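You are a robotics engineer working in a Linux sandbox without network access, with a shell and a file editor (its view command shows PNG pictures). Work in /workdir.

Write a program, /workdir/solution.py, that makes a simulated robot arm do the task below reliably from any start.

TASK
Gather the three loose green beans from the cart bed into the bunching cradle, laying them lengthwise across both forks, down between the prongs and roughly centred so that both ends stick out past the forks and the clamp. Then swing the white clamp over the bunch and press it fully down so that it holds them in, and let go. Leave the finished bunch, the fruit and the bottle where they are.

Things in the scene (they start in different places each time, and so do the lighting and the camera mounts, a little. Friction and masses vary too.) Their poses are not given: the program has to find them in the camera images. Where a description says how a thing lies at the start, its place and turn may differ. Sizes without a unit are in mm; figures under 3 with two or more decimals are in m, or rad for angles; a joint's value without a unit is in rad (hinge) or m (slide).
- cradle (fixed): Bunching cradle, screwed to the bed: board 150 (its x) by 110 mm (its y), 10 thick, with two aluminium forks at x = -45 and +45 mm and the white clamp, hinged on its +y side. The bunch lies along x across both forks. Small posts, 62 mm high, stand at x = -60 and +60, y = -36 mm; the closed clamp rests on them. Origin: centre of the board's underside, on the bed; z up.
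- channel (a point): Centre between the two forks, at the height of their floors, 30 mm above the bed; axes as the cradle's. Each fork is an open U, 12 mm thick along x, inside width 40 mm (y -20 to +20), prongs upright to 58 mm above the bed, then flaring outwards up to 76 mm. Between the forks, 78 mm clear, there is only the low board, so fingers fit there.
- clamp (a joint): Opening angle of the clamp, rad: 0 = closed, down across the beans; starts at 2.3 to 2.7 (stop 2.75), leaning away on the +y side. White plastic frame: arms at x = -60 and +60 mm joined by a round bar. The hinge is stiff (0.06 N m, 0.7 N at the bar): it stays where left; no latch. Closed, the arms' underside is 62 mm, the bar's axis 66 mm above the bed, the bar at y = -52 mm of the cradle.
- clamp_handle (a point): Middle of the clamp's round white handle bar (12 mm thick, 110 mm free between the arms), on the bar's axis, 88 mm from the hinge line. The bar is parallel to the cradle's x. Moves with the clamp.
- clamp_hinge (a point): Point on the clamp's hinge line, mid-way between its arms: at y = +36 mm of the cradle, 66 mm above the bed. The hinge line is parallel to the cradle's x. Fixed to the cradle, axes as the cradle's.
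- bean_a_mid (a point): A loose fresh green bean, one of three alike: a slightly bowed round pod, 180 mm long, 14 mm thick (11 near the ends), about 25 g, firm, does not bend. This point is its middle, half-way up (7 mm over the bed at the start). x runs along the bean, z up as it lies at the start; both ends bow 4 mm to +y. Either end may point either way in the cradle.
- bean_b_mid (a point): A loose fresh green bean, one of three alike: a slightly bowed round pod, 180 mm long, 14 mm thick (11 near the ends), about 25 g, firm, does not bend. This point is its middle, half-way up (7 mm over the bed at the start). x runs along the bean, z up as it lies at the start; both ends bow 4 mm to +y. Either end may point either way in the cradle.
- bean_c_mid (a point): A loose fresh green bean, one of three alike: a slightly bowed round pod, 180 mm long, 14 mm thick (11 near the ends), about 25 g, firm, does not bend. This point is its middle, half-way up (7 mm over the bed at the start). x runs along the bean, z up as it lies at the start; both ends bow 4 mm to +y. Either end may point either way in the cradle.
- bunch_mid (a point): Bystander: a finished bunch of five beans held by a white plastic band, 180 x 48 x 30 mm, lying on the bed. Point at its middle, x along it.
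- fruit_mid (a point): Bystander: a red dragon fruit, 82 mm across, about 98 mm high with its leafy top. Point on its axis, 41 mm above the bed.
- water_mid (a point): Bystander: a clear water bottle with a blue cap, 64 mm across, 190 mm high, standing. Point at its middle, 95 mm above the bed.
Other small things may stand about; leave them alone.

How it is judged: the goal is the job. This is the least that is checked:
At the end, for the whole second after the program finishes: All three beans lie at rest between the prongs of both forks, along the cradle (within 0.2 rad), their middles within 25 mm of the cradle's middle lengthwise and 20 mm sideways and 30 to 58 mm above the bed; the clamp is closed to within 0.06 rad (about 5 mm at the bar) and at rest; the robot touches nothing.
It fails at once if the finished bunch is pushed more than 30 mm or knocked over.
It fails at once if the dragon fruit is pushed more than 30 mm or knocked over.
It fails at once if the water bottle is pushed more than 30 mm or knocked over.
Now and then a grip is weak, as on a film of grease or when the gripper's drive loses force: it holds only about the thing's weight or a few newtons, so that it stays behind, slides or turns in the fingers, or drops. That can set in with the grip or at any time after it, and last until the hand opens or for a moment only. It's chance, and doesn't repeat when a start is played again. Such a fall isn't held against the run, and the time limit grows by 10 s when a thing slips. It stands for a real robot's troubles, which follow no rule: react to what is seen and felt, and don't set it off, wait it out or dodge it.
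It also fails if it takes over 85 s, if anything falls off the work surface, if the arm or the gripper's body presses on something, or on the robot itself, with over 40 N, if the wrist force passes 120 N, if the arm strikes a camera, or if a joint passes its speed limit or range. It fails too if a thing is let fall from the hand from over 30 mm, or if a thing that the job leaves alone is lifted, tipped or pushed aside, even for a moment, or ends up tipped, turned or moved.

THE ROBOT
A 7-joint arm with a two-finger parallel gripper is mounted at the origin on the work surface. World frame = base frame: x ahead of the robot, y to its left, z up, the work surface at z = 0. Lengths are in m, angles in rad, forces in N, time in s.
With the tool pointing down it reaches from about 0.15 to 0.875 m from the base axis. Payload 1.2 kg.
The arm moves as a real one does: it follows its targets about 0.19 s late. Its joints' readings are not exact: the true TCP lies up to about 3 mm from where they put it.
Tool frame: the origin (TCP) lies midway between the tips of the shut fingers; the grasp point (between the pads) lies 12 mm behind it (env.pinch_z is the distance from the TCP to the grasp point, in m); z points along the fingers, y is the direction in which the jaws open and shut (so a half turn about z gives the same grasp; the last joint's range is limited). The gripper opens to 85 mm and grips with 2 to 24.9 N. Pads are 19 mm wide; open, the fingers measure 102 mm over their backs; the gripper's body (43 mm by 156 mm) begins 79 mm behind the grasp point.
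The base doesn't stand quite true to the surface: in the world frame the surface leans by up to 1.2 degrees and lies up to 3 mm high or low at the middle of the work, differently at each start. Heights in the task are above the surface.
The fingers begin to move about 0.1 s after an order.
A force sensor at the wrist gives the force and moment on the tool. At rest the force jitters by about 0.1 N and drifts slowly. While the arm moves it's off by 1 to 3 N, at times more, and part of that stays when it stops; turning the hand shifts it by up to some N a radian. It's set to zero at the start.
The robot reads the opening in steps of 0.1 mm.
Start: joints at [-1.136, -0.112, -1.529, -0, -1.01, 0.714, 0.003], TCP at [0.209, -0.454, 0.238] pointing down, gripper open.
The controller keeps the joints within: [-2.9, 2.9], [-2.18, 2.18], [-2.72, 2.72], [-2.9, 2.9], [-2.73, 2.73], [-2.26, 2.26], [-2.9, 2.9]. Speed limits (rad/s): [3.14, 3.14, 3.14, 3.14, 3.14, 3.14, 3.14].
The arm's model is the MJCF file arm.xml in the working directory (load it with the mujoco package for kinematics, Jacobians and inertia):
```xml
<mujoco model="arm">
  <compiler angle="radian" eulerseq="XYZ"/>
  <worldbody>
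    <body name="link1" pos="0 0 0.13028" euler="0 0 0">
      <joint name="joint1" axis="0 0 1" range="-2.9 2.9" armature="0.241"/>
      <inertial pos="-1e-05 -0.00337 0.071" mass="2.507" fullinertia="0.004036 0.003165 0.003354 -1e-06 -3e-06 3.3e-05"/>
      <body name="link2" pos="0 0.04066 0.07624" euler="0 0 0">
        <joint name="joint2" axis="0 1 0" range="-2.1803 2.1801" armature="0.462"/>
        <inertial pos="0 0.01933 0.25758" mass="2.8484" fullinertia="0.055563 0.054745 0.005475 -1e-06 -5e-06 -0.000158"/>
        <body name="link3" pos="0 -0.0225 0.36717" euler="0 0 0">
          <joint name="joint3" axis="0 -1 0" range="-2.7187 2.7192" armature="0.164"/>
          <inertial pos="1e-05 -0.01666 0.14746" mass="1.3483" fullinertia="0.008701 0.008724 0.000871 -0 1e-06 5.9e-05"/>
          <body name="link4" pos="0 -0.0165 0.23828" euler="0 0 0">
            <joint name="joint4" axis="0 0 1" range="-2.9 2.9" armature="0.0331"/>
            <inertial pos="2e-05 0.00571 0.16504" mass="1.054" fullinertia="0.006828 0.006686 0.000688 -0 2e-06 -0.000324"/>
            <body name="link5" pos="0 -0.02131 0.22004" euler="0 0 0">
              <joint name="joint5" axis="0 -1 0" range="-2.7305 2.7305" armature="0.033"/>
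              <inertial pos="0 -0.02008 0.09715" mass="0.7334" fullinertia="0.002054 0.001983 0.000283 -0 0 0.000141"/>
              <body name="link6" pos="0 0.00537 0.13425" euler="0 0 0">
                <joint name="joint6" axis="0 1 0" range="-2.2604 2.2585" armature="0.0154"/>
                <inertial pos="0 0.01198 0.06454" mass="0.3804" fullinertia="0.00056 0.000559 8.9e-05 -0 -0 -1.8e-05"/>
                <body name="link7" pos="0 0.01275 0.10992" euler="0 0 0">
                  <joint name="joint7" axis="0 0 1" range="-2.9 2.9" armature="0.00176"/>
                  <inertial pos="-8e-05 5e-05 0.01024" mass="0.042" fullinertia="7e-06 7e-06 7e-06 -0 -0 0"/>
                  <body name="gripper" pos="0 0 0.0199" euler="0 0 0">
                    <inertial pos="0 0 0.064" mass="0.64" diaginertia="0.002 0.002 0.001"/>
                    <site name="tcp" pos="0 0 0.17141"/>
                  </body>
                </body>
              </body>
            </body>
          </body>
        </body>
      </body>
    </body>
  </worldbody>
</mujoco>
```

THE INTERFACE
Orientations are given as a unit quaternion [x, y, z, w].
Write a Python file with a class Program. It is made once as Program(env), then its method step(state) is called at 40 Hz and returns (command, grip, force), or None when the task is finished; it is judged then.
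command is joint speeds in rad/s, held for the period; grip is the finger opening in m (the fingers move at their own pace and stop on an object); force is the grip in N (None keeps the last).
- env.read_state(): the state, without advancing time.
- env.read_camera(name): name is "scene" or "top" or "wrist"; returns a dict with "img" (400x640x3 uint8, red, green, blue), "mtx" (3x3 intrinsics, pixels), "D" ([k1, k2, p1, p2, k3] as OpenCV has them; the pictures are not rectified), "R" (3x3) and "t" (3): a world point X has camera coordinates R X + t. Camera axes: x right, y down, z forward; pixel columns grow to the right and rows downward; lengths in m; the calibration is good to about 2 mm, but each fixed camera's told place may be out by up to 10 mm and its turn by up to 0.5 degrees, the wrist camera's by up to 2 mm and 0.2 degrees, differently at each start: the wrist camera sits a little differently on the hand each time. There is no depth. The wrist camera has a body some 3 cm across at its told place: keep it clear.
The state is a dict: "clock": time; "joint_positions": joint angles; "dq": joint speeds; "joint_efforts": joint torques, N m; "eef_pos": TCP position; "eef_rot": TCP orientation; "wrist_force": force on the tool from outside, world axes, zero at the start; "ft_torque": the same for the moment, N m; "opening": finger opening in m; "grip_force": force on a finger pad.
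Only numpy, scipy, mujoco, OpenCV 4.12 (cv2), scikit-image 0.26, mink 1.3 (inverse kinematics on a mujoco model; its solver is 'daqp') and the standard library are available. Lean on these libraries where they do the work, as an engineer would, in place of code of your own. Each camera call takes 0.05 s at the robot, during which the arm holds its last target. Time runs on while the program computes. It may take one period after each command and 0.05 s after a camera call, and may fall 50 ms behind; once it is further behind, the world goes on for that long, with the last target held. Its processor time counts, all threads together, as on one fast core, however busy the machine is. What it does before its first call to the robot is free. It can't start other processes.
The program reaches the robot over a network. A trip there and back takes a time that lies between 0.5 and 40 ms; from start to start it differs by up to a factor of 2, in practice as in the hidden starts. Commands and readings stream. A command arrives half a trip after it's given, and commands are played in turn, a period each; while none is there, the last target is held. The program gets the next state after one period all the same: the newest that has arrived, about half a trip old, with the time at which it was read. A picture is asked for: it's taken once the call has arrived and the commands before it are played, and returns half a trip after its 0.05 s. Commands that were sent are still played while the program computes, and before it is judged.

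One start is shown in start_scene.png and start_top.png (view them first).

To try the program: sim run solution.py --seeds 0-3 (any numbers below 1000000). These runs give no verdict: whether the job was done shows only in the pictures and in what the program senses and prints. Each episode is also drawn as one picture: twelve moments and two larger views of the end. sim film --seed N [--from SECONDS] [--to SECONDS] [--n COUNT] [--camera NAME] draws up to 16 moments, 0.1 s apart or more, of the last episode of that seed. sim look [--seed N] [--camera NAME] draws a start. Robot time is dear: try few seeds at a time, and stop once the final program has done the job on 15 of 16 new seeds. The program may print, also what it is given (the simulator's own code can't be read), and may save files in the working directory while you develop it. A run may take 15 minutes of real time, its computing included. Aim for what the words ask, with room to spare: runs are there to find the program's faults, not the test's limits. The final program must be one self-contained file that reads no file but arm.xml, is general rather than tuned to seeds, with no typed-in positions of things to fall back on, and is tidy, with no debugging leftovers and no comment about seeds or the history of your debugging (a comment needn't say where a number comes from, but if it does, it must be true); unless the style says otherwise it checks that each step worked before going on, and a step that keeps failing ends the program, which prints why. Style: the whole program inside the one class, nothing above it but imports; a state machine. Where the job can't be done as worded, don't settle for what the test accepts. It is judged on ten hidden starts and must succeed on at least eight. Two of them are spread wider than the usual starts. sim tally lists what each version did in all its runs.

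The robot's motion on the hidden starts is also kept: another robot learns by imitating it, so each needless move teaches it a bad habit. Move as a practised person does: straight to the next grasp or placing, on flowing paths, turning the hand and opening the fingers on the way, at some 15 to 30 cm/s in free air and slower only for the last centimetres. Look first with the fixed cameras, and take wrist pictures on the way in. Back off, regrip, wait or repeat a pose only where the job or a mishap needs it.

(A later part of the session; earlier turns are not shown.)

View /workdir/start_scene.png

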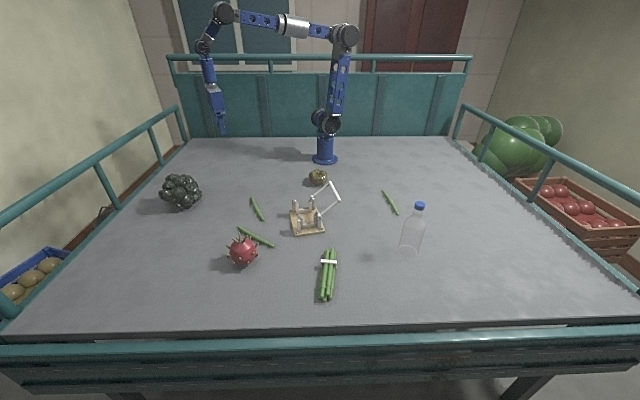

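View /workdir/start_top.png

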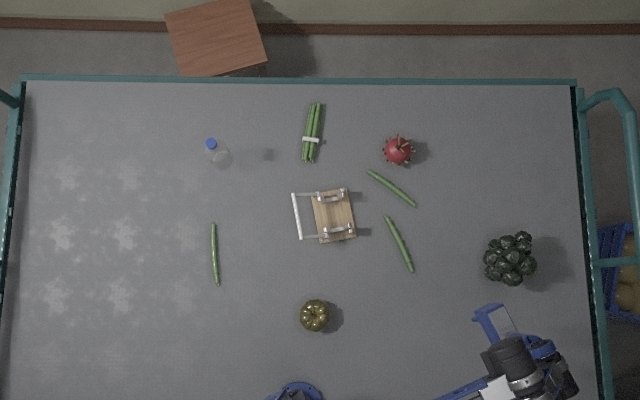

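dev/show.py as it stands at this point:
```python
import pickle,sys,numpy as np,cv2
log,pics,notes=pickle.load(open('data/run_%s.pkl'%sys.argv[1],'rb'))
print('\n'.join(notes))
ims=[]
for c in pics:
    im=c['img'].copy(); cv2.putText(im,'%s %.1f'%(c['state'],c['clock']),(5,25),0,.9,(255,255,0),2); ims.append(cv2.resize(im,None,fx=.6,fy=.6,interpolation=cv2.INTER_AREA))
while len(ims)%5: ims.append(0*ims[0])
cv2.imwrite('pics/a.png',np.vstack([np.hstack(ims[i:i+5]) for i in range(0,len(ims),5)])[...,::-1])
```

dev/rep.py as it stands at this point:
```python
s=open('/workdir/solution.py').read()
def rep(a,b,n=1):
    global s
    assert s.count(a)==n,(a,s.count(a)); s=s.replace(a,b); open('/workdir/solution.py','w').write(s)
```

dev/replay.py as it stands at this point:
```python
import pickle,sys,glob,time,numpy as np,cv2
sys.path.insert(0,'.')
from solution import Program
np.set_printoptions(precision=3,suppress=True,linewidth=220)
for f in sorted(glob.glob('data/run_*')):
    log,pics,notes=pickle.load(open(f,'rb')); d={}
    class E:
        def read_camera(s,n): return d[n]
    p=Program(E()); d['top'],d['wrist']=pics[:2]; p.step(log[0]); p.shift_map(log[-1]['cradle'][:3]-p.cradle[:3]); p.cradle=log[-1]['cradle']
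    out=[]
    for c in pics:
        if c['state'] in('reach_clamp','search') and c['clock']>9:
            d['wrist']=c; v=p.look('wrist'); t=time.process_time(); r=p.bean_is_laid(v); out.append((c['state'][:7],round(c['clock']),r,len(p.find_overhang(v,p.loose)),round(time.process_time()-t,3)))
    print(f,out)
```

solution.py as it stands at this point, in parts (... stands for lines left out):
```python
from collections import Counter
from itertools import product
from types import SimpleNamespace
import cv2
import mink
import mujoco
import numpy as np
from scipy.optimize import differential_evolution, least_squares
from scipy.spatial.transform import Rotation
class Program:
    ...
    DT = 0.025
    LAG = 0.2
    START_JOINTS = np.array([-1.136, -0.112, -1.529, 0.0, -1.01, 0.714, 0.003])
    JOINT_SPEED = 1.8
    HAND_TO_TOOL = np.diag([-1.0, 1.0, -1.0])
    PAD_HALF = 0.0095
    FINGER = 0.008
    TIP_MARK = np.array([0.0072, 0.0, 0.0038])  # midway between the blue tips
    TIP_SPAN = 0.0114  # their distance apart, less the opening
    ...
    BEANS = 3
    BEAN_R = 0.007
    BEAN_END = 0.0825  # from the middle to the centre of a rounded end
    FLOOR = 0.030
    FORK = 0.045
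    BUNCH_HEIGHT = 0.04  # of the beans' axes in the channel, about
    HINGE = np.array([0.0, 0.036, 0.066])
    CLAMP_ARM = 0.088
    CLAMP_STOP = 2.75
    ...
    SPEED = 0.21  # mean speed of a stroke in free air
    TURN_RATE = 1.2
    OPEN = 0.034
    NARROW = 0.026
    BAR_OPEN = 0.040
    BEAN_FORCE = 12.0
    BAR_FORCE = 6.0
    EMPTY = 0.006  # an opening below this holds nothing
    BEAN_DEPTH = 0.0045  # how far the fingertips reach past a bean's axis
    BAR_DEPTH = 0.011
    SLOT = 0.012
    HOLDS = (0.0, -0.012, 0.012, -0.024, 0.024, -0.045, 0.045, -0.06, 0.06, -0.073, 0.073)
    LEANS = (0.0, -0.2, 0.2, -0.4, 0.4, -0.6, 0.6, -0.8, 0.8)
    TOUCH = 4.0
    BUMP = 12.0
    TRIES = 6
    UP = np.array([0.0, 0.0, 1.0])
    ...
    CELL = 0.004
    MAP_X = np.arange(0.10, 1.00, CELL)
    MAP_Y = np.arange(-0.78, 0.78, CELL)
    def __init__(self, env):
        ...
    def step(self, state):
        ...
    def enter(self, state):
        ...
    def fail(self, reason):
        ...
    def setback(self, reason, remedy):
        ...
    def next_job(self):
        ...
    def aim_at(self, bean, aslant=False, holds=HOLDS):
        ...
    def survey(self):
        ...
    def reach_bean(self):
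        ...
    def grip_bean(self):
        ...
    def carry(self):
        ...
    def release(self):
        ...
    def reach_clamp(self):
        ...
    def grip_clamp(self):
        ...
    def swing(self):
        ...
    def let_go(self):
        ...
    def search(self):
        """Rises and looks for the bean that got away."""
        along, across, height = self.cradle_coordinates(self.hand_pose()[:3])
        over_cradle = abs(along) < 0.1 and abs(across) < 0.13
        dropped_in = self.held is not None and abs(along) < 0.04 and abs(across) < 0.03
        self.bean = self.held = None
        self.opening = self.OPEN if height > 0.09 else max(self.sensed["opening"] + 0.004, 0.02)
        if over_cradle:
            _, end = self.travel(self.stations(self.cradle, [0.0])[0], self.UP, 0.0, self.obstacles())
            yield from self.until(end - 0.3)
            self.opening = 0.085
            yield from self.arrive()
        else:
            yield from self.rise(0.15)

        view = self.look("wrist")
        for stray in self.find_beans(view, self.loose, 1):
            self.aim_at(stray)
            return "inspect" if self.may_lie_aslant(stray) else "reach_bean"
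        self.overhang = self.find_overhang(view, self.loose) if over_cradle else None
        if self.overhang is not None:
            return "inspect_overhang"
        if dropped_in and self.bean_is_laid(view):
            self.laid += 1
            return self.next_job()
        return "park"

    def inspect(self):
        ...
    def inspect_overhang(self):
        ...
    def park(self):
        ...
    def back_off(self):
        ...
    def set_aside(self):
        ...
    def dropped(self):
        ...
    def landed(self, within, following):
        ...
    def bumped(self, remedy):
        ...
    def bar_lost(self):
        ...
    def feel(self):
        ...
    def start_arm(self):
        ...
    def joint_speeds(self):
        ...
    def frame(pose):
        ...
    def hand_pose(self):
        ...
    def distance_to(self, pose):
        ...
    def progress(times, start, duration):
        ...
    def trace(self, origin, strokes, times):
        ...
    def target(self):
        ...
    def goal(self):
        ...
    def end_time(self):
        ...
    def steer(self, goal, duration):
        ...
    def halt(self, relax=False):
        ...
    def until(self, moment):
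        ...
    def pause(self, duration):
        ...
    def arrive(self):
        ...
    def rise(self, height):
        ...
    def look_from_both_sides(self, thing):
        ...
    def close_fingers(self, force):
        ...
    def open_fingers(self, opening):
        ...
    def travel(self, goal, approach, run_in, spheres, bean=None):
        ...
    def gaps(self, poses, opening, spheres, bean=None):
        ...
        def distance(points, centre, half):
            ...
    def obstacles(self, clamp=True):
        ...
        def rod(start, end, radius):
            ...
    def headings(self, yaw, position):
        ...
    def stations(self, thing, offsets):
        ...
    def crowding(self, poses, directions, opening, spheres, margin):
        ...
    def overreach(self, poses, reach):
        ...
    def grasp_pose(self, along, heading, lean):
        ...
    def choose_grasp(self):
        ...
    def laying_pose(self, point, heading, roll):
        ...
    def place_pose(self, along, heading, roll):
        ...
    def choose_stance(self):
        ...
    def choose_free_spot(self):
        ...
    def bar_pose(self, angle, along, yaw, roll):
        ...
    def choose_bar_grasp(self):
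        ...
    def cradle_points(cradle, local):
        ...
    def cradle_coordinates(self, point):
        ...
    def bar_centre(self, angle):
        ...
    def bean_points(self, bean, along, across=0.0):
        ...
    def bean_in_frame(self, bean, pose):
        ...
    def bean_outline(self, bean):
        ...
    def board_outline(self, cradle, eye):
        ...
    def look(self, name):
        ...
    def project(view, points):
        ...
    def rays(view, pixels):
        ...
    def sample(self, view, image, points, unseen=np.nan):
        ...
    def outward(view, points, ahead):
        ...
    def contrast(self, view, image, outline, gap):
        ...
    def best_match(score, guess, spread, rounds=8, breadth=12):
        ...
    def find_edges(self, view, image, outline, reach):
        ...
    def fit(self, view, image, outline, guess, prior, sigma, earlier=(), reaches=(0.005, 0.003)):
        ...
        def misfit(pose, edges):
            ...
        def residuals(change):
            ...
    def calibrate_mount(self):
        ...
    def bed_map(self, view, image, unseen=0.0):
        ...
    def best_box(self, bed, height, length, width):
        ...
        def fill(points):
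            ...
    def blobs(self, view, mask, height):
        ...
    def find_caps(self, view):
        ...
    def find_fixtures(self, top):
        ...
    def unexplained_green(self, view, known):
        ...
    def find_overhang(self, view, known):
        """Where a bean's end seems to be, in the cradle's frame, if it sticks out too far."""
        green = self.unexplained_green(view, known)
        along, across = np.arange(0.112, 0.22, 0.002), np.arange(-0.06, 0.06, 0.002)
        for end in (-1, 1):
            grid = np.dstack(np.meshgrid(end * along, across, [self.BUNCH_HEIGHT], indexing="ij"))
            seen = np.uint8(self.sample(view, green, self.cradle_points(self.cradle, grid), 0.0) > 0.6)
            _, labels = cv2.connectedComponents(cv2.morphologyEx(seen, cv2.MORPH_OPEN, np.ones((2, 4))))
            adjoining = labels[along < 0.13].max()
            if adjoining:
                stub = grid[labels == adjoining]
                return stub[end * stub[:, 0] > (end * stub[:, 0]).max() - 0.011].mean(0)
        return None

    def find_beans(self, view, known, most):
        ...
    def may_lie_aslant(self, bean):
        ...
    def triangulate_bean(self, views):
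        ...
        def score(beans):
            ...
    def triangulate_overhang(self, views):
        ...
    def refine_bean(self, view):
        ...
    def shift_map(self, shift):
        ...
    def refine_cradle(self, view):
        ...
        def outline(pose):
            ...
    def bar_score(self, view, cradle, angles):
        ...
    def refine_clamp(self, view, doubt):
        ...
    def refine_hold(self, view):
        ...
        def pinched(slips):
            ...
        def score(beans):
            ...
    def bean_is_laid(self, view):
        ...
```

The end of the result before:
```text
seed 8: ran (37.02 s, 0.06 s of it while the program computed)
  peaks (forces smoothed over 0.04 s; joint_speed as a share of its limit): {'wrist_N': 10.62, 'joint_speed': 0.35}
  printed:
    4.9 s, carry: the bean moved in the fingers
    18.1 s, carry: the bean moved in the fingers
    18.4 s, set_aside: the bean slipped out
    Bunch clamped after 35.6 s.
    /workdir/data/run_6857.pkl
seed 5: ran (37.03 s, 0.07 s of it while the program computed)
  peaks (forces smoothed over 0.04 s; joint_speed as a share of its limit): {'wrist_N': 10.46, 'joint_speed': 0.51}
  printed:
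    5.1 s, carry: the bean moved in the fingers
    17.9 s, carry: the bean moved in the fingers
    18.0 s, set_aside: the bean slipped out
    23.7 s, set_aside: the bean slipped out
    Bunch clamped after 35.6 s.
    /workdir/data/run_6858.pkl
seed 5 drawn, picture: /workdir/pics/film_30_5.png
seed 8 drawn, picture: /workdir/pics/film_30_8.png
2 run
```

```bash
cd /workdir; python dev/show.py 6857 | cut -c1-150 | awk '$1>18&&$1<31'; cp pics/a.png pics/c.png; echo; python dev/show.py 6858 | cut -c1-150| awk '$1>18&&$1<31'; python - <<'E'
import cv2,numpy as np
a=cv2.imread('/workdir/pics/c.png')[480:]; b=cv2.imread('/workdir/pics/a.png')[480:]
cv2.imwrite('/workdir/pics/a.png',np.vstack([a,b]))
E
```

View /workdir/pics/a.png

```text
18.13   cradle 4 [ 0.5614  0.0292 -0.0004  0.1974] at [-0.0101  0.0373  0.1359]
18.13   held True [ 0.0005  0.      0.0055  0.     -0.0004  0.0037] [ 0.0295 -0.0004 -0.0307  0.0051  0.8631  0.0044]
18.13 -> carry err [-13.   26.2  11.5] F [ 1.9  1.  -0. ] op 19.2
18.13   stance None
18.13 -> set_aside err [-13.   26.2  11.5] F [ 1.9  1.  -0. ] op 19.2
18.35 -> search err [-3.3  1.8 -3.2] F [2.  0.5 0.6] op 4.8
19.35 -> inspect_overhang err [ 0.1  0.3 -1.3] F [3.2 0.3 0.3] op 55.5
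21.62   tri-o True [-0.1307  0.0005  0.04  ] [0.5091 0.0188 0.0388 3.339  0.0945 0.    ]
21.62 -> reach_bean err [-0.3  0.4 -0.6] F [ 2.4  0.6 -0.5] op 84.6
21.62   grasp [0.0765 0.1974 0.    ]
23.58 -> grip_bean err [-0.3  0.6  2. ] F [2.2 0.4 0.9] op 26.0
23.91 -> carry err [-0.9 -0.2 -0.8] F [2.8 0.2 0.1] op 10.4
23.91   stance None
23.91 -> set_aside err [-0.9 -0.2 -0.8] F [2.8 0.2 0.1] op 10.4
26.03 -> reach_bean err [-0.2 -0.  -1.5] F [3.  0.4 0.3] op 14.1
26.03   grasp [0.     0.1974 0.    ]
26.73   bean True [ 0.4696 -0.0994  0.0072  0.1549  0.0001 -0.0035] z 0.075
27.32   bean True [ 0.4692 -0.0994  0.0069  0.1547 -0.0001 -0.0036] z 0.051
27.87 -> grip_bean err [ 0.2 -0.7  2.3] F [2.3 0.8 0.6] op 26.0
28.17 -> carry err [-0.8 -0.8 -0.6] F [2.8 0.4 0.6] op 13.6
28.17   stance [0.     0.1974 0.    ]
29.14   cradle 5 [0.5616 0.0293 0.     0.1973] at [-0.0424 -0.0376  0.1089]
29.14   held True [ 0.0009  0.      0.0051  0.     -0.001  -0.0036] [ 0.0001  0.0002  0.0041 -0.0017 -0.0002 -0.0032]
30.14 -> release err [ 0.  -0.2  2.4] F [3.3 0.8 0.1] op 13.6
30.34 -> reach_clamp err [ 0.1 -0.2  0. ] F [2.6 0.5 0.3] op 16.5
30.34   bar [0.     0.1973 0.    ]

18.03 -> search err [-1.1  5.9  9.4] F [0.3 0.3 1.9] op 5.8
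18.93 -> inspect_overhang err [ 0.2  0.4 -1.2] F [-0.6 -0.5 -0.2] op 56.5
21.18   tri-o True [-0.113 -0.002  0.04 ] [ 0.6267 -0.0405  0.0364  2.986  -0.0814  0.    ]
21.18 -> reach_bean err [ 0.3  1.8 -0.5] F [ 0.1 -1.3  1.2] op 84.6
21.18   grasp [ 0.0765 -0.1556 -0.6   ]
23.16 -> grip_bean err [-1.8  0.5  1.3] F [-2.4 -0.7 -1.2] op 26.0
23.46 -> carry err [-0.4 -0.1 -0.4] F [-1.8 -0.7 -0.7] op 10.2
23.46   stance None
23.46 -> set_aside err [-0.4 -0.1 -0.4] F [-1.8 -0.7 -0.7] op 10.2
23.68 -> search err [  8.9  -1.7 -17.3] F [-2.8 -0.7 -2.5] op 3.8
24.73 -> park err [-1.3  0.5 -2.6] F [-1.5 -0.8 -1.4] op 20.0
27.82 -> survey err [-0.1  1.  -0.3] F [ 0.  -0.  -0.5] op 20.0
27.82 -> reach_clamp err [-0.1  1.  -0.3] F [ 0.  -0.  -0.5] op 20.0
27.82   bar [ 0.     -0.1556  0.    ]
```

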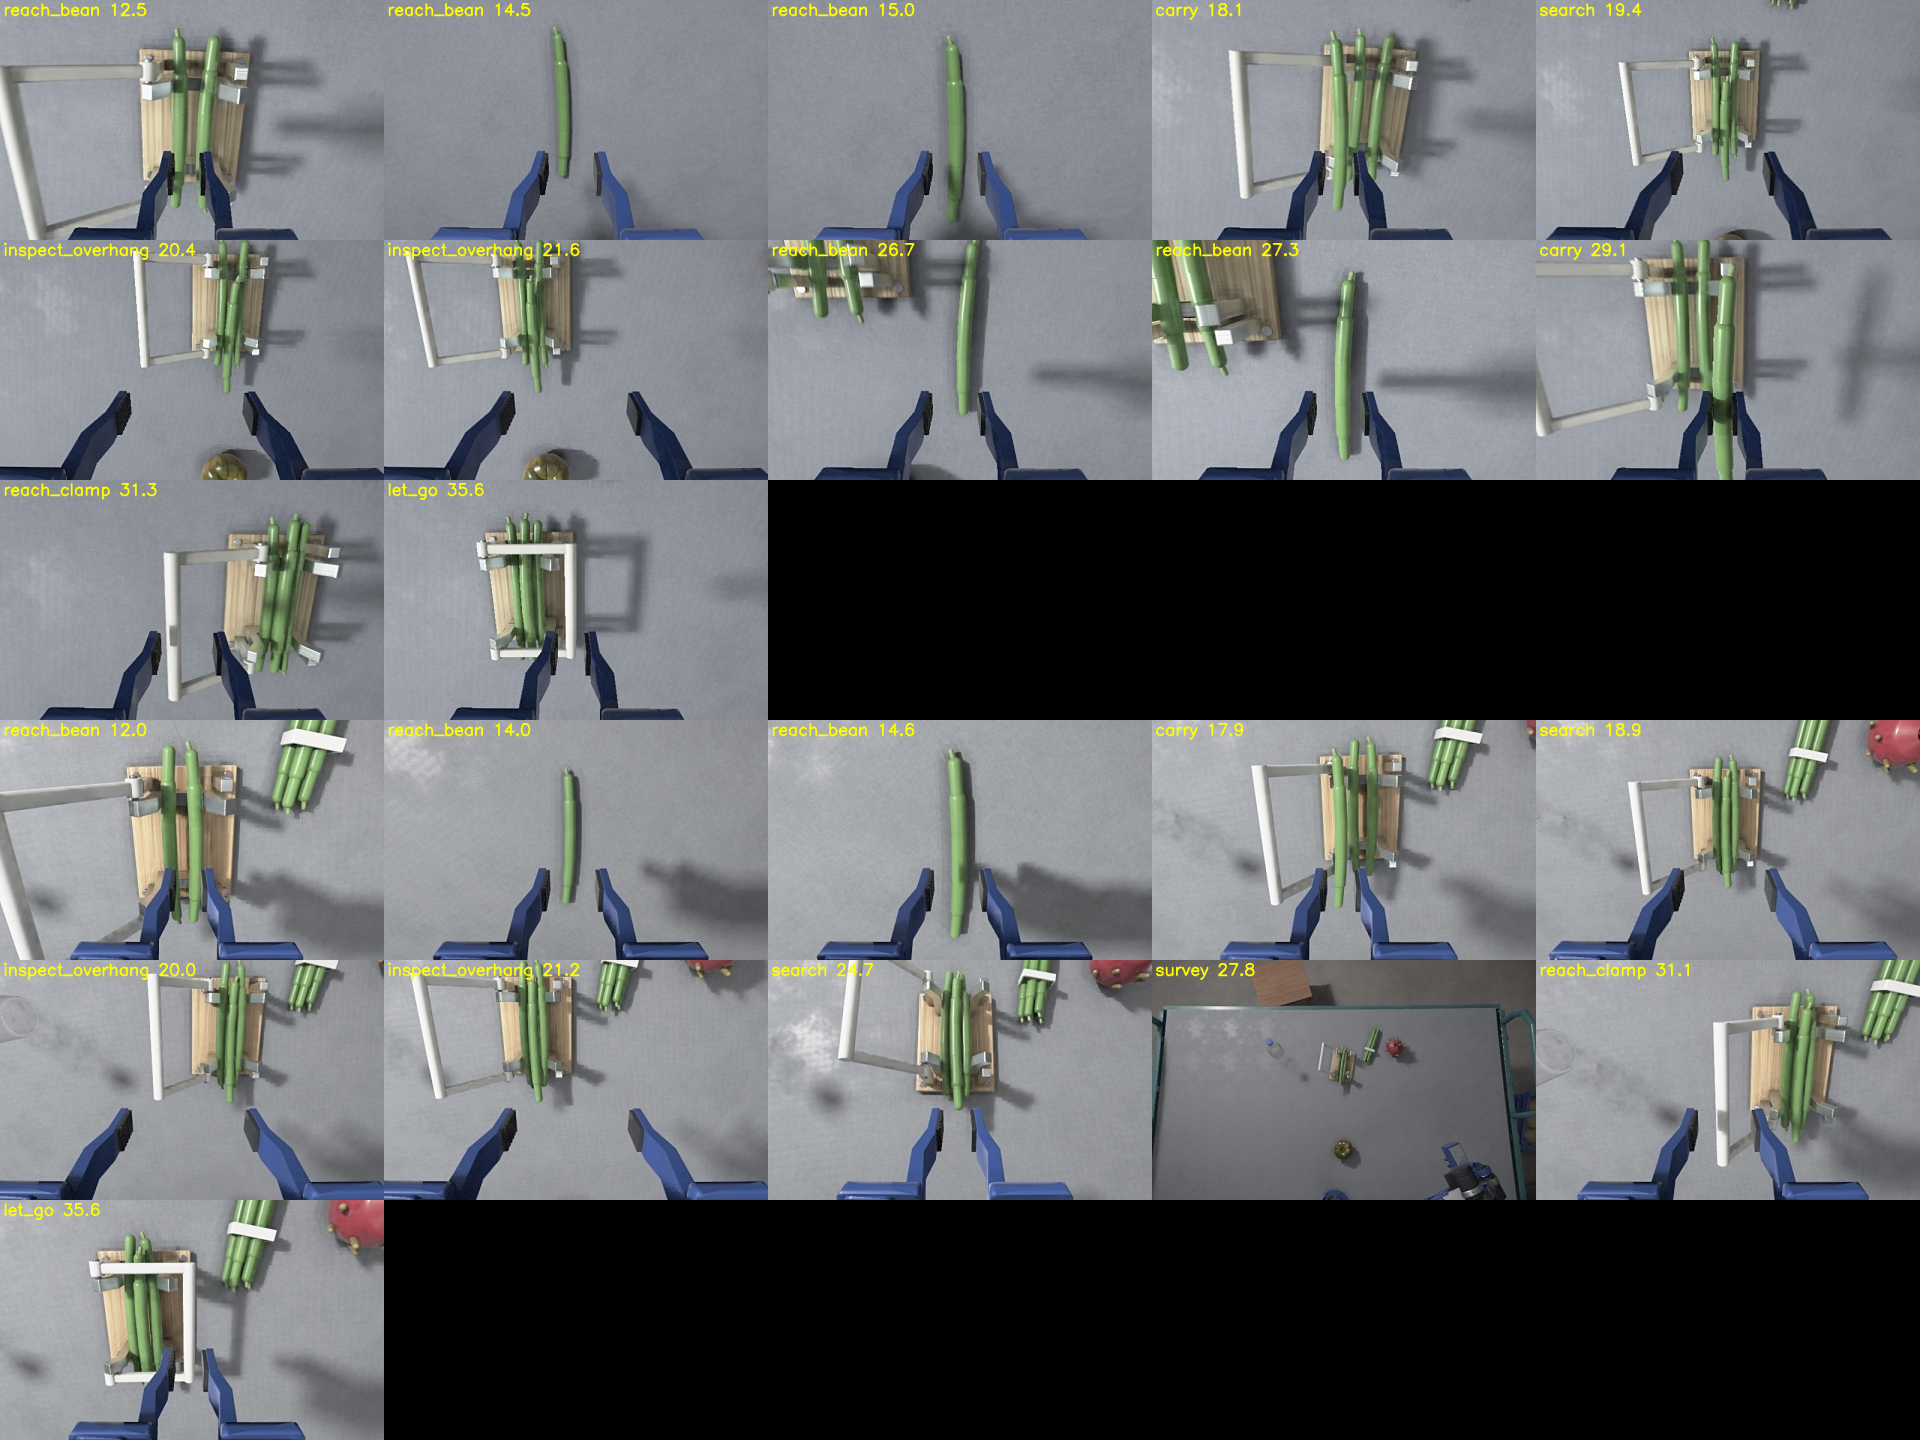

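```bash
cd /workdir; python - <<'E'
import sys; sys.path.insert(0,'dev')
from rep import rep
rep('''                return stub[end * stub[:, 0] > (end * stub[:, 0]).max() - 0.011].mean(0)
''','''                tip = (end * stub[:, 0]).max()
                return np.r_[end * (tip - 0.0055), stub[end * stub[:, 0] > tip - 0.011, 1:].mean(0)]
''')
rep("np.arange(0.112, 0.22","np.arange(0.110, 0.22")
rep("over_cradle = abs(along) < 0.1 and","over_cradle = abs(along) < 0.15 and")
E
python dev/replay.py | cut -c1-200; sed -n '/--- motion/,$p' solution.py; awk 'length>120' solution.py; python -m pyflakes solution.py 2>/dev/null
```

```text
    # ----------------------------------------------------------------- motion

    def start_arm(self):
        """At rest the readings lie a few mrad off the controller's target."""
        joints = self.sensed["joint_positions"]
        at_start = np.allclose(joints, self.START_JOINTS, atol=0.015)
        self.arm.update(self.START_JOINTS if at_start else joints)
        tcp = self.arm.get_transform_frame_to_world("tcp", "site")
        hand = Rotation.from_matrix(tcp.rotation().as_matrix() @ self.HAND_TO_TOOL)
        self.origin = self.home = np.r_[tcp.translation(), hand.as_euler("ZXY")]

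    def joint_speeds(self):
        self.time += self.pace * self.DT
        pose = self.target()
        turn = mink.SO3.from_matrix(self.frame(pose) @ self.HAND_TO_TOOL)
        self.tcp_task.set_target(mink.SE3.from_rotation_and_translation(turn, pose[:3]))
        # The forearm stays unrolled, and joints 3 and 5 straighten together.
        self.posture_task.set_target(self.START_JOINTS * self.arm.q[2] / self.START_JOINTS[2])
        speeds = mink.solve_ik(self.arm, [self.tcp_task, self.posture_task], self.DT, "daqp",
                               damping=1e-6, limits=self.limits)
        # The move is slowed where it would drive a joint too fast.
        fastest = np.abs(speeds).max() / self.JOINT_SPEED
        self.pace = np.clip(self.pace / max(fastest, 0.92), 0.2, self.top_pace)
        speeds /= max(1.0, fastest / 1.3)
        self.arm.integrate_inplace(speeds, self.DT)
        return speeds

    @staticmethod
    def frame(pose):
        return Rotation.from_euler("ZXY", pose[..., 3:6]).as_matrix()

    def hand_pose(self):
        hand = Rotation.from_quat(self.sensed["eef_rot"]) * Rotation.from_matrix(self.HAND_TO_TOOL)
        angles = hand.as_euler("ZXY")
        angles[0] += 2 * np.pi * np.round((self.target()[3] - angles[0]) / (2 * np.pi))
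        return np.r_[self.sensed["eef_pos"], angles]

    def distance_to(self, pose):
        return np.linalg.norm(self.sensed["eef_pos"] - pose[:3])

    @staticmethod
    def progress(times, start, duration):
        share = np.clip((times - start) / duration, 0.0, 1.0)
        return share * share * (3 - 2 * share)

    def trace(self, origin, strokes, times):
        """A move is a sum of overlapping strokes (start, duration, change)."""
        times = np.asarray(times)[..., None]
        return origin + sum(self.progress(times, start, span) * change for start, span, change in strokes)

    def target(self):
        return self.trace(self.origin, self.strokes, self.time)

    def goal(self):
        return self.origin + sum(change for _, _, change in self.strokes)

    def end_time(self):
        return max((start + span for start, span, _ in self.strokes), default=self.time - self.LAG)

    def steer(self, goal, duration):
        """Bends the move under way towards a new goal."""
        self.strokes.append((self.time, duration, goal - self.goal()))

    def halt(self, relax=False):
        """Stops the target where it is or, relaxing, where the hand is."""
        self.origin = self.hand_pose() if relax else self.target()
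        self.strokes = []

    def until(self, moment):
        while self.time < moment:
            yield

    def pause(self, duration):
        yield from self.until(self.time + duration)

    def arrive(self):
        yield from self.until(self.end_time() + 0.05)
        patience = self.time + 0.3
        while self.time < patience and self.distance_to(self.goal()) > 0.003:
            yield

    def rise(self, height):
        goal = self.goal()
        lift = max(self.cradle[2] + height - goal[2], 0.0)
        self.steer(goal + np.r_[lift * self.UP, 0, 0, 0], 0.3 + lift / self.SPEED)
        yield from self.arrive()

    def look_from_both_sides(self, thing):
        self.opening = 0.085
        self.guard = lambda: self.bumped("search")
        views = []
        for station in sorted(self.stations(thing, [-0.06, 0.06]), key=self.distance_to):
            self.travel(station, self.UP, 0.0, self.obstacles())
            yield from self.arrive()
            views.append(self.look("wrist"))
        return views

    def close_fingers(self, force):
        self.opening, self.force = 0.0, force
        patience = self.time + 1.0
        while self.time < patience and self.sensed["opening"] > self.EMPTY:
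            if self.sensed["opening"] < 0.016 and self.sensed["grip_force"] > 0.5 * force:
                return
            if self.sensed["opening"] < 0.016:
                patience = min(patience, self.time + 0.2)
            yield

    def open_fingers(self, opening):
        """Waits only until the pads have come free."""
        self.opening, free = opening, min(self.sensed["opening"] + 0.002, opening - 0.002)
        patience = self.time + 0.6
        while self.time < patience and self.sensed["opening"] < free:
            yield

    # --------------------------------------------------------------- planning

    def travel(self, goal, approach, run_in, spheres, bean=None):
        """Starts the quickest clear move of the form lift, cross over, come down.

        Returns the times at which the crossing and the whole move end.
        """
        self.halt()
        start = self.origin
        in_cradle = np.all(np.abs(self.cradle_coordinates(start[:3])[:2]) < (0.04, 0.03))
        depart = self.UP if in_cradle else self.frame(start)[:, 2]
        lowest = self.cradle[2] + (0.10 if in_cradle else 0.06)
        sidesteps = [np.zeros(3)]
        if not in_cradle:
            sidesteps += [reach * np.array([np.cos(way), np.sin(way), 0.0])
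                          for reach, way in product((0.05, 0.11), np.arange(6) * np.pi / 3)]
        plans = []
        for height, early, late, sidestep in product(lowest + np.arange(9) * 0.03, (0.25, 0.7), (0.45, 0.2), sidesteps):
            lift = depart * max(height - start[2], 0.0) / depart[2] + sidestep
            drop = approach * max((height - goal[2]) / approach[2], run_in)
            cross = goal - start + np.r_[drop - lift, 0, 0, 0]
            lift_time = 0.3 + np.linalg.norm(lift) / self.SPEED if lift.any() else 1e-3
            cross_time = 0.25 + max(np.linalg.norm(cross[:3]) / self.SPEED / 1.1,
                                    np.linalg.norm(cross[3:]) / self.TURN_RATE)
            drop_time = 0.55 + np.linalg.norm(drop) / self.SPEED
            overhead = early * lift_time + cross_time
            drop_start = max(overhead - late * drop_time, 0.8 * lift_time)
            strokes = [(0.0, lift_time, np.r_[lift, 0, 0, 0]),
                       (early * lift_time, cross_time, cross),
                       (drop_start, drop_time, np.r_[-drop, 0, 0, 0])]
            duration = max(drop_start + drop_time, overhead)
            plans.append((duration + 2 * height + 10 * np.linalg.norm(sidestep), overhead, strokes))
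        plans.sort(key=lambda plan: plan[0])

        opening = 2 * self.BEAN_R if bean is not None else self.NARROW
        allowed = np.minimum(self.gaps(np.array([start, goal]), opening, spheres, bean).min(0), 0.003)
        best = None
        for cost, overhead, strokes in plans[:300]:
            if best and cost > best[0]:
                break
            times = np.arange(0.0, overhead, 0.07)
            poses = self.trace(start, strokes, times)
            margin = 0.05 * np.linalg.norm(np.gradient(poses[:, :2], 0.07, axis=0), axis=1)
            gaps = (self.gaps(poses, opening, spheres, bean) - margin[:, None]).min(0)
            cost += 300 * np.maximum(allowed - gaps - 0.002, 0.0).max() + 30 * self.overreach(poses, 0.93).max()
            if best is None or cost < best[0]:
                best = cost, overhead, strokes
        self.strokes = [(self.time + begin, span, change) for begin, span, change in best[2]]
        return self.time + best[1], self.end_time()

    def gaps(self, poses, opening, spheres, bean=None):
        """Distance from the hand, and the bean in it, to each sphere at each pose."""
        boxes = [((0, 0, 0.131), (0.024, 0.078, 0.040)),  # body
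                 ((0, 0, 0.260), (0.036, 0.040, 0.090)),  # wrist
                 ((0.062, 0, 0.152), (0.040, 0.018, 0.018))]  # camera
        for side in (-1, 1):
            boxes += [((0, side * (opening + self.FINGER) / 2, 0.015), (self.PAD_HALF, self.FINGER / 2, 0.015)),
                      ((0, side * (opening / 2 + 0.007), 0.060), (0.012, 0.007, 0.031))]
        offsets = (spheres[None, :, :3] - poses[:, None, :3]).astype(np.float32)
        local = offsets @ self.frame(poses).astype(np.float32)
        pose, sphere = np.nonzero(np.hypot(local[..., 0], local[..., 1]) < 0.14 + spheres[:, 3])
        near = np.ascontiguousarray(local[pose, sphere].T)

        def distance(points, centre, half):
            beyond = np.abs(points - np.float32(centre)[:, None]) - np.float32(half)[:, None]
            return np.sqrt((np.maximum(beyond, 0) ** 2).sum(0)) + np.minimum(beyond.max(0), 0)

        nearest = np.min([distance(near, *box) for box in boxes], axis=0)
        if bean is not None:
            turn = Rotation.from_euler("ZY", bean[3:5]).as_matrix()
            along = distance(turn.T @ (near - bean[:3, None]), (0, 0, 0), (self.BEAN_END, 0, 0))
            nearest = np.minimum(nearest, along - self.BEAN_R)
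        gaps = np.full(local.shape[:2], 0.03)
        gaps[pose, sphere] = nearest - spheres[sphere, 3]
        return gaps

    def obstacles(self, clamp=True):
        """Everything the hand must keep off, as rows of x, y, z, radius."""
        def rod(start, end, radius):
            count = int(np.linalg.norm(np.subtract(end, start)) / (1.8 * radius)) + 2
            return np.c_[np.linspace(start, end, count), np.full(count, radius)]

        parts = []
        for sx, sy in product((-1, 1), repeat=2):
            flip = np.array([sx, sy, 1, 1])
            parts += [flip * rod((0.045, 0.0, 0.024), (0.045, 0.025, 0.024), 0.006),  # fork
                      flip * rod((0.045, 0.0255, 0.034), (0.045, 0.0255, 0.056), 0.0055),
                      flip * rod((0.045, 0.029, 0.064), (0.045, 0.035, 0.072), 0.0055),
                      flip * rod((0.06, 0.036, 0.03), (0.06, 0.036, 0.06), 0.007),  # post
                      flip * rod((0.008, 0.047, 0.002), (0.067, 0.047, 0.002), 0.008),  # board's rim
                      flip * rod((0.067, 0.008, 0.002), (0.067, 0.034, 0.002), 0.008)]
        if clamp:
            bar, side = self.bar_centre(self.clamp), np.array([0.06, 0.0, 0.0])
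            parts += [rod(bar - side, bar + side, 0.009),
                      rod(self.HINGE - side, bar - side, 0.008), rod(self.HINGE + side, bar + side, 0.008)]
        spheres = np.vstack(parts)
        spheres[:, :3] = self.cradle_points(self.cradle, spheres[:, :3])
        beans = [np.c_[self.bean_points(bean, np.linspace(-self.BEAN_END, self.BEAN_END, 12)), np.full(12, 0.009)]
                 for bean in self.loose]
        return np.vstack([spheres, self.bystanders, *beans])

    def headings(self, yaw, position):
        """The hand yaws along a line that the last joint can reach."""
        azimuth = np.arctan2(position[1], position[0])
        options = yaw + np.pi * np.arange(-3, 4)
        return options[np.abs(options - azimuth) < 2.55]

    def stations(self, thing, offsets):
        """Hand poses, offset sideways, from which the wrist camera sees a long thing whole."""
        headings = self.headings(thing[3], thing)
        heading = headings[np.argmin(np.abs(headings - self.goal()[3]))]
        above = np.r_[thing[:2], self.cradle[2] + 0.22, heading]
        points = self.cradle_points(above, np.array([(0.0, offset, 0.0) for offset in offsets]))
        return [np.r_[point, heading, 0.0, 0.0] for point in points]

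    def crowding(self, poses, directions, opening, spheres, margin):
        """How far the hand comes inside a margin, at the poses or on its way in."""
        gaps = [self.gaps(poses + np.c_[back * directions, np.zeros((len(poses), 3))], opening, spheres).min(1)
                for back in (0.0, 0.025, 0.055)]
        return np.maximum(margin - np.min(gaps, axis=0), 0.0) + self.overreach(poses, 0.86)

    def overreach(self, poses, reach):
        """By how much joint 6 would lie too far from the shoulder."""
        wrist = poses[:, :3] + 0.301 * self.frame(poses)[..., 2] - 0.207 * self.UP
        return np.maximum(np.linalg.norm(wrist, axis=1) - reach, 0.0)

    def grasp_pose(self, along, heading, lean):
        """The hand pose that pinches the bean, leaning along it."""
        half_turns = np.round((heading - self.bean[3]) / np.pi)
        pitch = self.bean[4] * (-1) ** half_turns + lean
        point = self.bean_points(self.bean, np.array([along]))[0]
        point[2] += self.PAD_HALF * abs(np.sin(lean)) - self.BEAN_DEPTH
        return np.r_[point, self.bean[3] + np.pi * half_turns, 0.0, pitch]

    def choose_grasp(self):
        """Upright and in the middle if there is room, else as near that as may be."""
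        spheres, yaw_now = self.obstacles(), self.goal()[3]
        if self.laid:
            laid = np.array(list(product(np.linspace(-0.085, 0.085, 13), (-0.012, 0.0, 0.012), (0.039,))))
            spheres = np.r_[spheres, np.c_[self.cradle_points(self.cradle, laid), np.full(len(laid), 0.007)]]
        headings = self.headings(self.bean[3], self.bean)
        at_cradle = self.headings(self.cradle[3], self.cradle)
        for alongs, leans in ((self.holds[:1], self.LEANS[:1]), (self.holds, self.LEANS)):
            grasps = np.array(list(product(alongs, headings, leans)))
            poses = np.array([self.grasp_pose(*grasp) for grasp in grasps])
            crowding = self.crowding(poses, self.frame(poses)[..., 2], self.NARROW, spheres, 0.006)
            along, heading, lean = grasps.T
            turning = np.abs(heading - yaw_now) + np.abs(heading[:, None] - at_cradle).min(1)
            over_fork = along * np.cos(heading - self.bean[3]) + 0.045 * np.tan(lean)
            regrasp = (np.abs(along) > 0.03) | (np.abs(over_fork) > 0.03)
            cost = 800 * crowding + 0.2 * turning + 25 * np.abs(along) + 2 * np.abs(lean) + 3 * regrasp
            if crowding[cost.argmin()] == 0.0:
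                break
        return grasps[cost.argmin()]

    def laying_pose(self, point, heading, roll):
        """The hand pose that holds the bean level, its supported part at the point."""
        pose = np.r_[point, heading - self.held[3], roll, -self.held[4]]
        pose[:3] -= self.frame(pose) @ self.bean_points(self.held, np.array([-self.FORK, self.FORK])).mean(0)
        return pose

    def place_pose(self, along, heading, roll):
        """Two beans go side by side on the forks' floors, the third between them."""
        slot = (self.SLOT, -np.copysign(self.SLOT, self.first_y), 0.0)[min(self.laid, 2)]
< truncated lines 279-532 >
...))])
        yaws = np.linspace(-np.pi / 2, np.pi / 2, 48, endpoint=False)
        cos, sin = np.cos(yaws)[:, None], np.sin(yaws)[:, None]
        cells = (centres + pad) @ (padded.shape[1], 1)

        def fill(points):
            rows = np.rint((cos * points[:, 0] - sin * points[:, 1]) / self.CELL)
            columns = np.rint((sin * points[:, 0] + cos * points[:, 1]) / self.CELL)
            shifts = (rows * padded.shape[1] + columns).astype(int)
            return sum(padded.take(cells[:, None] + shift) for shift in shifts.T) / len(points)

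        scores = fill(inside) - 0.7 * fill(around)
        centre, yaw = np.unravel_index(scores.argmax(), scores.shape)
        row, column = centres[centre]
        return np.array([self.MAP_X[row], self.MAP_Y[column], height, yaws[yaw]]), scores.max()

    def blobs(self, view, mask, height):
        """Centre and radius of each patch of the mask that stands within the map."""
        _, _, stats, centres = cv2.connectedComponentsWithStats(np.uint8(mask))
        found = []
        for (_, _, wide, high, area), centre in zip(stats[1:], centres[1:]):
            if area < 15 or area < 0.45 * max(wide, high) ** 2:
                continue
            ray = self.rays(view, centre)[0]
            depth = (height - view.eye[2]) / ray[2]
            point = view.eye + depth * ray
            if depth > 0 and self.MAP_X[0] < point[0] < self.MAP_X[-1] and abs(point[1]) < self.MAP_Y[-1]:
                found.append((point, max(wide, high) / 2 * depth / view.mtx[0, 0]))
        return found

    def find_caps(self, view):
        """Small blue patches that are not part of the blue robot."""
        blue = cv2.morphologyEx(np.uint8(view.blue > 0.9), cv2.MORPH_CLOSE, np.ones((7, 7)))
        return [point for point, radius in self.blobs(view, blue, 0.185) if 0.011 < radius < 0.03
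                and point[0] > 0.2 and np.linalg.norm(point[:2] - self.sensed["eef_pos"][:2]) > 0.2]

    def find_fixtures(self, top):
        """Finds the cradle and the things to leave alone; names the one it can't."""
        board, board_score = self.best_box(*self.bed_map(top, top.wood), 0.15, 0.11)
        self.bunch, bunch_score = self.best_box(*self.bed_map(top, top.green), 0.175, 0.04)
        fruits = [blob for blob in self.blobs(top, top.red > 12, 0.05) if 0.025 < blob[1] < 0.06]
        caps = self.find_caps(top) or self.find_caps(self.look("scene"))
        for name, seen in (("cradle", board_score > 0.35), ("bunch", bunch_score > 0.35),
                           ("fruit", fruits), ("bottle", caps)):
            if not seen:
                return name

        board[2] = 0.0
        eye = Rotation.from_euler("z", -board[3]).apply(top.eye - board[:3])
        board, _, _ = self.fit(top, top.wood, lambda pose: self.board_outline(pose, eye), board, board,
                               np.array([0.02, 0.02, 1e-5, 0.2]), reaches=(0.014, 0.010))
        angles = np.linspace(2.25, self.CLAMP_STOP, 26)
        sides = [board, board + (0, 0, 0, np.pi)]
        scores = np.array([self.bar_score(top, side, angles) for side in sides])
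        side, angle = np.unravel_index(scores.argmax(), scores.shape)
        self.cradle, self.clamp = sides[side], angles[angle]

        # The radii include a margin of about a centimetre.
        spheres = [(*point, 0.023) for point in self.cradle_points(self.bunch, np.array(
            list(product(np.linspace(-0.08, 0.08, 7), (-0.01, 0.01), (0.008,)))))]
        for (x, y, _), _ in fruits:
            spheres += [(x, y, 0.041, 0.054), (x, y, 0.082, 0.030)]
        for x, y, _ in caps:
            spheres += [(x, y, z, 0.045) for z in np.linspace(0.015, 0.125, 6)]
            spheres += [(x, y, 0.150, 0.036), (x, y, 0.178, 0.030)]
        coloured = np.uint8(cv2.blur(top.yellow - np.minimum(top.red, 0), (5, 5)) > 4.0)
        coloured = cv2.morphologyEx(coloured, cv2.MORPH_OPEN, cv2.getStructuringElement(cv2.MORPH_ELLIPSE, (17, 17)))
        for point, radius in self.blobs(top, coloured, 0.04):
            known = [self.cradle, self.bunch, *(centre for centre, _ in fruits)]
            if min(np.linalg.norm(point[:2] - thing[:2]) for thing in known) > 0.09:
                spheres.append((*point[:2], 0.8 * radius, radius + 0.012))
        self.bystanders = np.array(spheres)

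    def unexplained_green(self, view, known):
        """Green, dimmed where the channel, the finished bunch or a known bean accounts for it."""
        green = np.clip(view.green, 0.0, 1.0)
        accounted = np.zeros(green.shape, np.uint8)
        boxes = [(self.cradle, (0.10, 0.024), (self.FLOOR, 0.058)), (self.bunch, (0.106, 0.035), (-0.007, 0.025))]
        boxes += [(bean[:4], (0.10, 0.014), (0.0, 0.007)) for bean in known]
        for pose, (length, width), heights in boxes:
            corners = self.cradle_points(pose, np.array(list(product((-length, length), (-width, width), heights))))
            if ((corners - view.eye) @ view.turn[2]).min() > 0.02:
                cv2.fillConvexPoly(accounted, cv2.convexHull(np.int32(np.c_[self.project(view, corners)])), 1)
        green[accounted > 0] *= 0.35
        return green

    def find_overhang(self, view, known):
        """Where a bean's end seems to be, in the cradle's frame, if it sticks out too far."""
        green = self.unexplained_green(view, known)
        along, across = np.arange(0.110, 0.22, 0.002), np.arange(-0.06, 0.06, 0.002)
        for end in (-1, 1):
            grid = np.dstack(np.meshgrid(end * along, across, [self.BUNCH_HEIGHT], indexing="ij"))
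            seen = np.uint8(self.sample(view, green, self.cradle_points(self.cradle, grid), 0.0) > 0.6)
            _, labels = cv2.connectedComponents(cv2.morphologyEx(seen, cv2.MORPH_OPEN, np.ones((2, 4))))
            adjoining = labels[along < 0.13].max()
            if adjoining:
                stub = grid[labels == adjoining]
                tip = (end * stub[:, 0]).max()
                return np.r_[end * (tip - 0.0055), stub[end * stub[:, 0] > tip - 0.011, 1:].mean(0)]
        return None

    def find_beans(self, view, known, most):
        """Loose beans in the view, other than the known ones."""
        green = self.unexplained_green(view, known)
        green[view.blue > 0.5] = 0.2
        bed, height = self.bed_map(view, green, unseen=0.2)
        beans = []
        while len(beans) < most:
            box, score = self.best_box(bed, height, 0.175, 0.012)
            if score < 0.45:
                break
            beans.append(np.r_[box, 0.0, 0.0])
            ends = self.bean_points(beans[-1], np.array([-0.085, 0.085]))
            cells = np.rint((ends[:, 1::-1] - (self.MAP_Y[0], self.MAP_X[0])) / self.CELL).astype(int)
            cv2.line(bed, *map(tuple, cells.tolist()), 0.2, 6)
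        return beans

    def may_lie_aslant(self, bean):
        """True if the bean, seen from above, comes close to anything it could rest on."""
        spheres = self.obstacles()
        spheres = spheres[spheres[:, 2] < self.cradle[2] + 0.07]
        points = self.bean_points(bean, np.linspace(-self.BEAN_END, self.BEAN_END, 12))
        return np.min(np.linalg.norm(points[:, None, :2] - spheres[:, :2], axis=2) - spheres[:, 3]) < 0.004

    def triangulate_bean(self, views):
        """Finds the bean's height and slope from pictures taken either side of it."""
        greens = [self.unexplained_green(view, self.loose) for view in views]

        def score(beans):
            outline = self.bean_outline(beans)
            return sum(self.contrast(view, green, outline, 0.004) for view, green in zip(views, greens))

        guess = np.r_[self.bean[:2], self.cradle[2] + 0.045, self.bean[3], 0.0, 0.0]
        guess = self.best_match(score, guess, np.array([0.05, 0.05, 0.04, 0.2, 0.7, 0.004]), rounds=50, breadth=25)
        sigma = np.array([0.005, 0.005, 0.005, 0.05, 0.05, 0.003])
        edges = [self.fit(view, view.green, self.bean_outline, guess, guess, sigma)[1] for view in views]
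        bean, shares = guess, []
        for view, other in zip(views, edges[::-1]):
            bean, _, share = self.fit(view, view.green, self.bean_outline, bean, guess, sigma, [other])
            shares.append(share)
        self.aim_at(bean, aslant=True)
        return min(shares) > 0.15

    def triangulate_overhang(self, views):
        """The bean runs from its end, where the two lines of sight cross, through the nearer fork."""
        seen = [(self.cradle_coordinates(view.eye), end) for view in views
                if (end := self.find_overhang(view, self.loose)) is not None]
        if not seen:
            return False
        end = seen[0][1]
        if len(seen) == 2:
            (eye_a, end_a), (eye_b, end_b) = seen
            depth_a, depth_b = np.linalg.lstsq(np.c_[end_a - eye_a, eye_b - end_b], eye_b - eye_a, rcond=None)[0]
            end = (eye_a + depth_a * (end_a - eye_a) + eye_b + depth_b * (end_b - eye_b)) / 2
        end[2] = np.clip(end[2] - 0.003, self.BEAN_R, 0.06)  # aim low: there is room under it
        axis = end - (np.copysign(self.FORK, end[0]), np.clip(end[1], -self.SLOT, self.SLOT), self.BUNCH_HEIGHT)
        axis /= np.linalg.norm(axis)
        middle = self.cradle_points(self.cradle, (end - self.BEAN_END * axis)[None])[0]
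        self.aim_at(np.r_[middle, self.cradle[3] + np.arctan2(axis[1], axis[0]), -np.arcsin(axis[2]), 0.0],
                    aslant=True, holds=(self.BEAN_END - 0.006,))
        return True

    def refine_bean(self, view):
        """Updates the pose of a bean on the bed from one more wrist picture."""
        guess = self.bean
        if not self.bean_edges:
            guess = self.best_match(lambda beans: self.contrast(view, view.green, self.bean_outline(beans), 0.004),
                                    guess, np.array([0.025, 0.025, 0.012, 0.1, 0.001, 0.004]))
        bean, seen, share = self.fit(view, view.green, self.bean_outline, guess, np.r_[self.bean[:4], 0.0, 0.0],
                                     np.array([0.02, 0.02, 0.01, 0.1, 0.004, 0.004]), self.bean_edges)
        if share < 0.35:
            return False
        if not self.top_error.any():
            self.shift_map(bean[:3] - self.bean[:3])
        self.bean = bean
        self.bean_edges.append(seen)
        return True

    def shift_map(self, shift):
        """What the wrist camera corrects for one thing, the top camera has wrong for all."""
        self.top_error = self.top_error + shift
        self.bystanders[:, :3] += shift
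        for pose in (self.cradle, self.bunch, *self.loose):
            pose[:3] += shift

    def refine_cradle(self, view):
        eye = self.cradle_coordinates(view.eye)

        def outline(pose):
            return self.board_outline(pose, eye)

        guess = self.cradle
        if not self.board_edges:
            guess = self.best_match(lambda poses: self.contrast(view, view.wood, outline(poses), 0.005),
                                    guess, np.array([0.02, 0.02, 0.012, 0.05]))
        cradle, seen, share = self.fit(view, view.wood, outline, guess, self.cradle,
                                       np.array([0.02, 0.02, 0.01, 0.1]), self.board_edges[-2:])
        if share > 0.3:
            if not self.board_edges:
                self.shift_map(cradle[:3] - self.cradle[:3])
            self.cradle = cradle
            self.board_edges.append(seen)

    def bar_score(self, view, cradle, angles):
        """How much whiter than both its flanks the bar would be at each angle."""
        axis = self.bar_centre(angles)[:, None] + np.outer(np.linspace(-0.05, 0.05, 11), (1, 0, 0))
        points, ahead = self.cradle_points(cradle, axis), self.cradle_points(cradle, axis + (1e-3, 0, 0))
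        normals = self.outward(view, points, ahead)
        across = np.array([np.clip(self.sample(view, view.white, points + offset * normals), -0.5, 1.5)
                           for offset in (-0.010, -0.005, -0.0025, 0.0, 0.0025, 0.005, 0.010)])
        bar = across[1:-1].mean(0)
        return np.nan_to_num(bar - np.maximum(across[0], across[-1])).clip(-0.1).mean(-1)

    def refine_clamp(self, view, doubt):
        """The angle, near the one expected, that best explains the picture."""
        angles = np.arange(-0.2, 3.0, 0.01)
        scores = self.bar_score(view, self.cradle, angles)
        best = np.argmax((scores + 0.05) / (1 + ((angles - self.clamp) / doubt) ** 2))
        if scores[best] > 0.1:
            plateau = (np.abs(angles - angles[best]) < 0.3) & (scores > 0.4 * scores[best])
            self.clamp = np.clip(angles[plateau].mean(), 0.0, self.CLAMP_STOP)

    def refine_hold(self, view):
        """Updates how the bean sits between the pads; False if it is neither seen nor felt."""
        own = SimpleNamespace(**vars(view))
        own.turn, own.eye = self.mount

        def pinched(slips):
            slide, pitch = np.moveaxis(slips, -1, 0)
            return np.stack([slide * np.cos(pitch), 0 * slide, self.BEAN_DEPTH - slide * np.sin(pitch),
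                             0 * slide, pitch, 0 * slide + self.held[5]], -1)

        def score(beans):
            return self.contrast(own, own.green, self.bean_outline(beans), 0.0015)

        sigma = np.array([0.01, 0.001, 0.002, 0.03, 0.02, 0.002])
        slipped = pinched(self.best_match(lambda slips: score(pinched(slips)), np.zeros(2), np.array([0.06, 1.3]), 12))
        kept, slipped = (self.fit(own, own.green, self.bean_outline, guess, guess, sigma, reaches=(0.003,))[0]
                         for guess in (self.held, slipped))
        scores = score(np.array([kept, slipped]))
        self.held = slipped if scores[1] > scores[0] + 0.06 else kept
        return scores.max() > 0.1 or self.sensed["grip_force"] > 1.0

    def bean_is_laid(self, view):
        """Checks that green runs along the channel and that no bean strays from it or sticks out."""
        self.unchecked = False
        across = np.linspace(-0.02, 0.02, 11)
        grid = np.dstack(np.meshgrid(np.linspace(-0.07, 0.07, 15), across, [self.BUNCH_HEIGHT]))
        grid = self.cradle_points(self.cradle, grid)
        green = self.sample(view, view.green, grid, 0.0)
        hidden = self.sample(view, view.blue, grid, 1.0) > 0.5
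        known = self.loose if self.bean is None else [*self.loose, self.bean]
        filled = np.mean(((green > 0.5) | hidden).any(0)) > 0.6
        if not filled or self.find_beans(view, known, 1) or self.find_overhang(view, known) is not None:
            return False
        weights = np.clip(green - 0.5, 0.0, 0.5).sum(1)
        if self.laid <= 1 and weights.any():
            self.first_y = np.average(across, weights=weights)
        return True
Traceback (most recent call last):
  File "/workdir/dev/replay.py", line 13, in <module>
    d['wrist']=c; v=p.look('wrist'); t=time.process_time(); r=p.bean_is_laid(v); out.append((c['state'][:7],round(c['clock']),r,len(p.find_overhang(v,p.loose)),round(time.process_time()-t,3)))
                                                                                                                                ~~~^^^^^^^^^^^^^^^^^^^^^^^^^^^^
TypeError: object of type 'NoneType' has no len()
```

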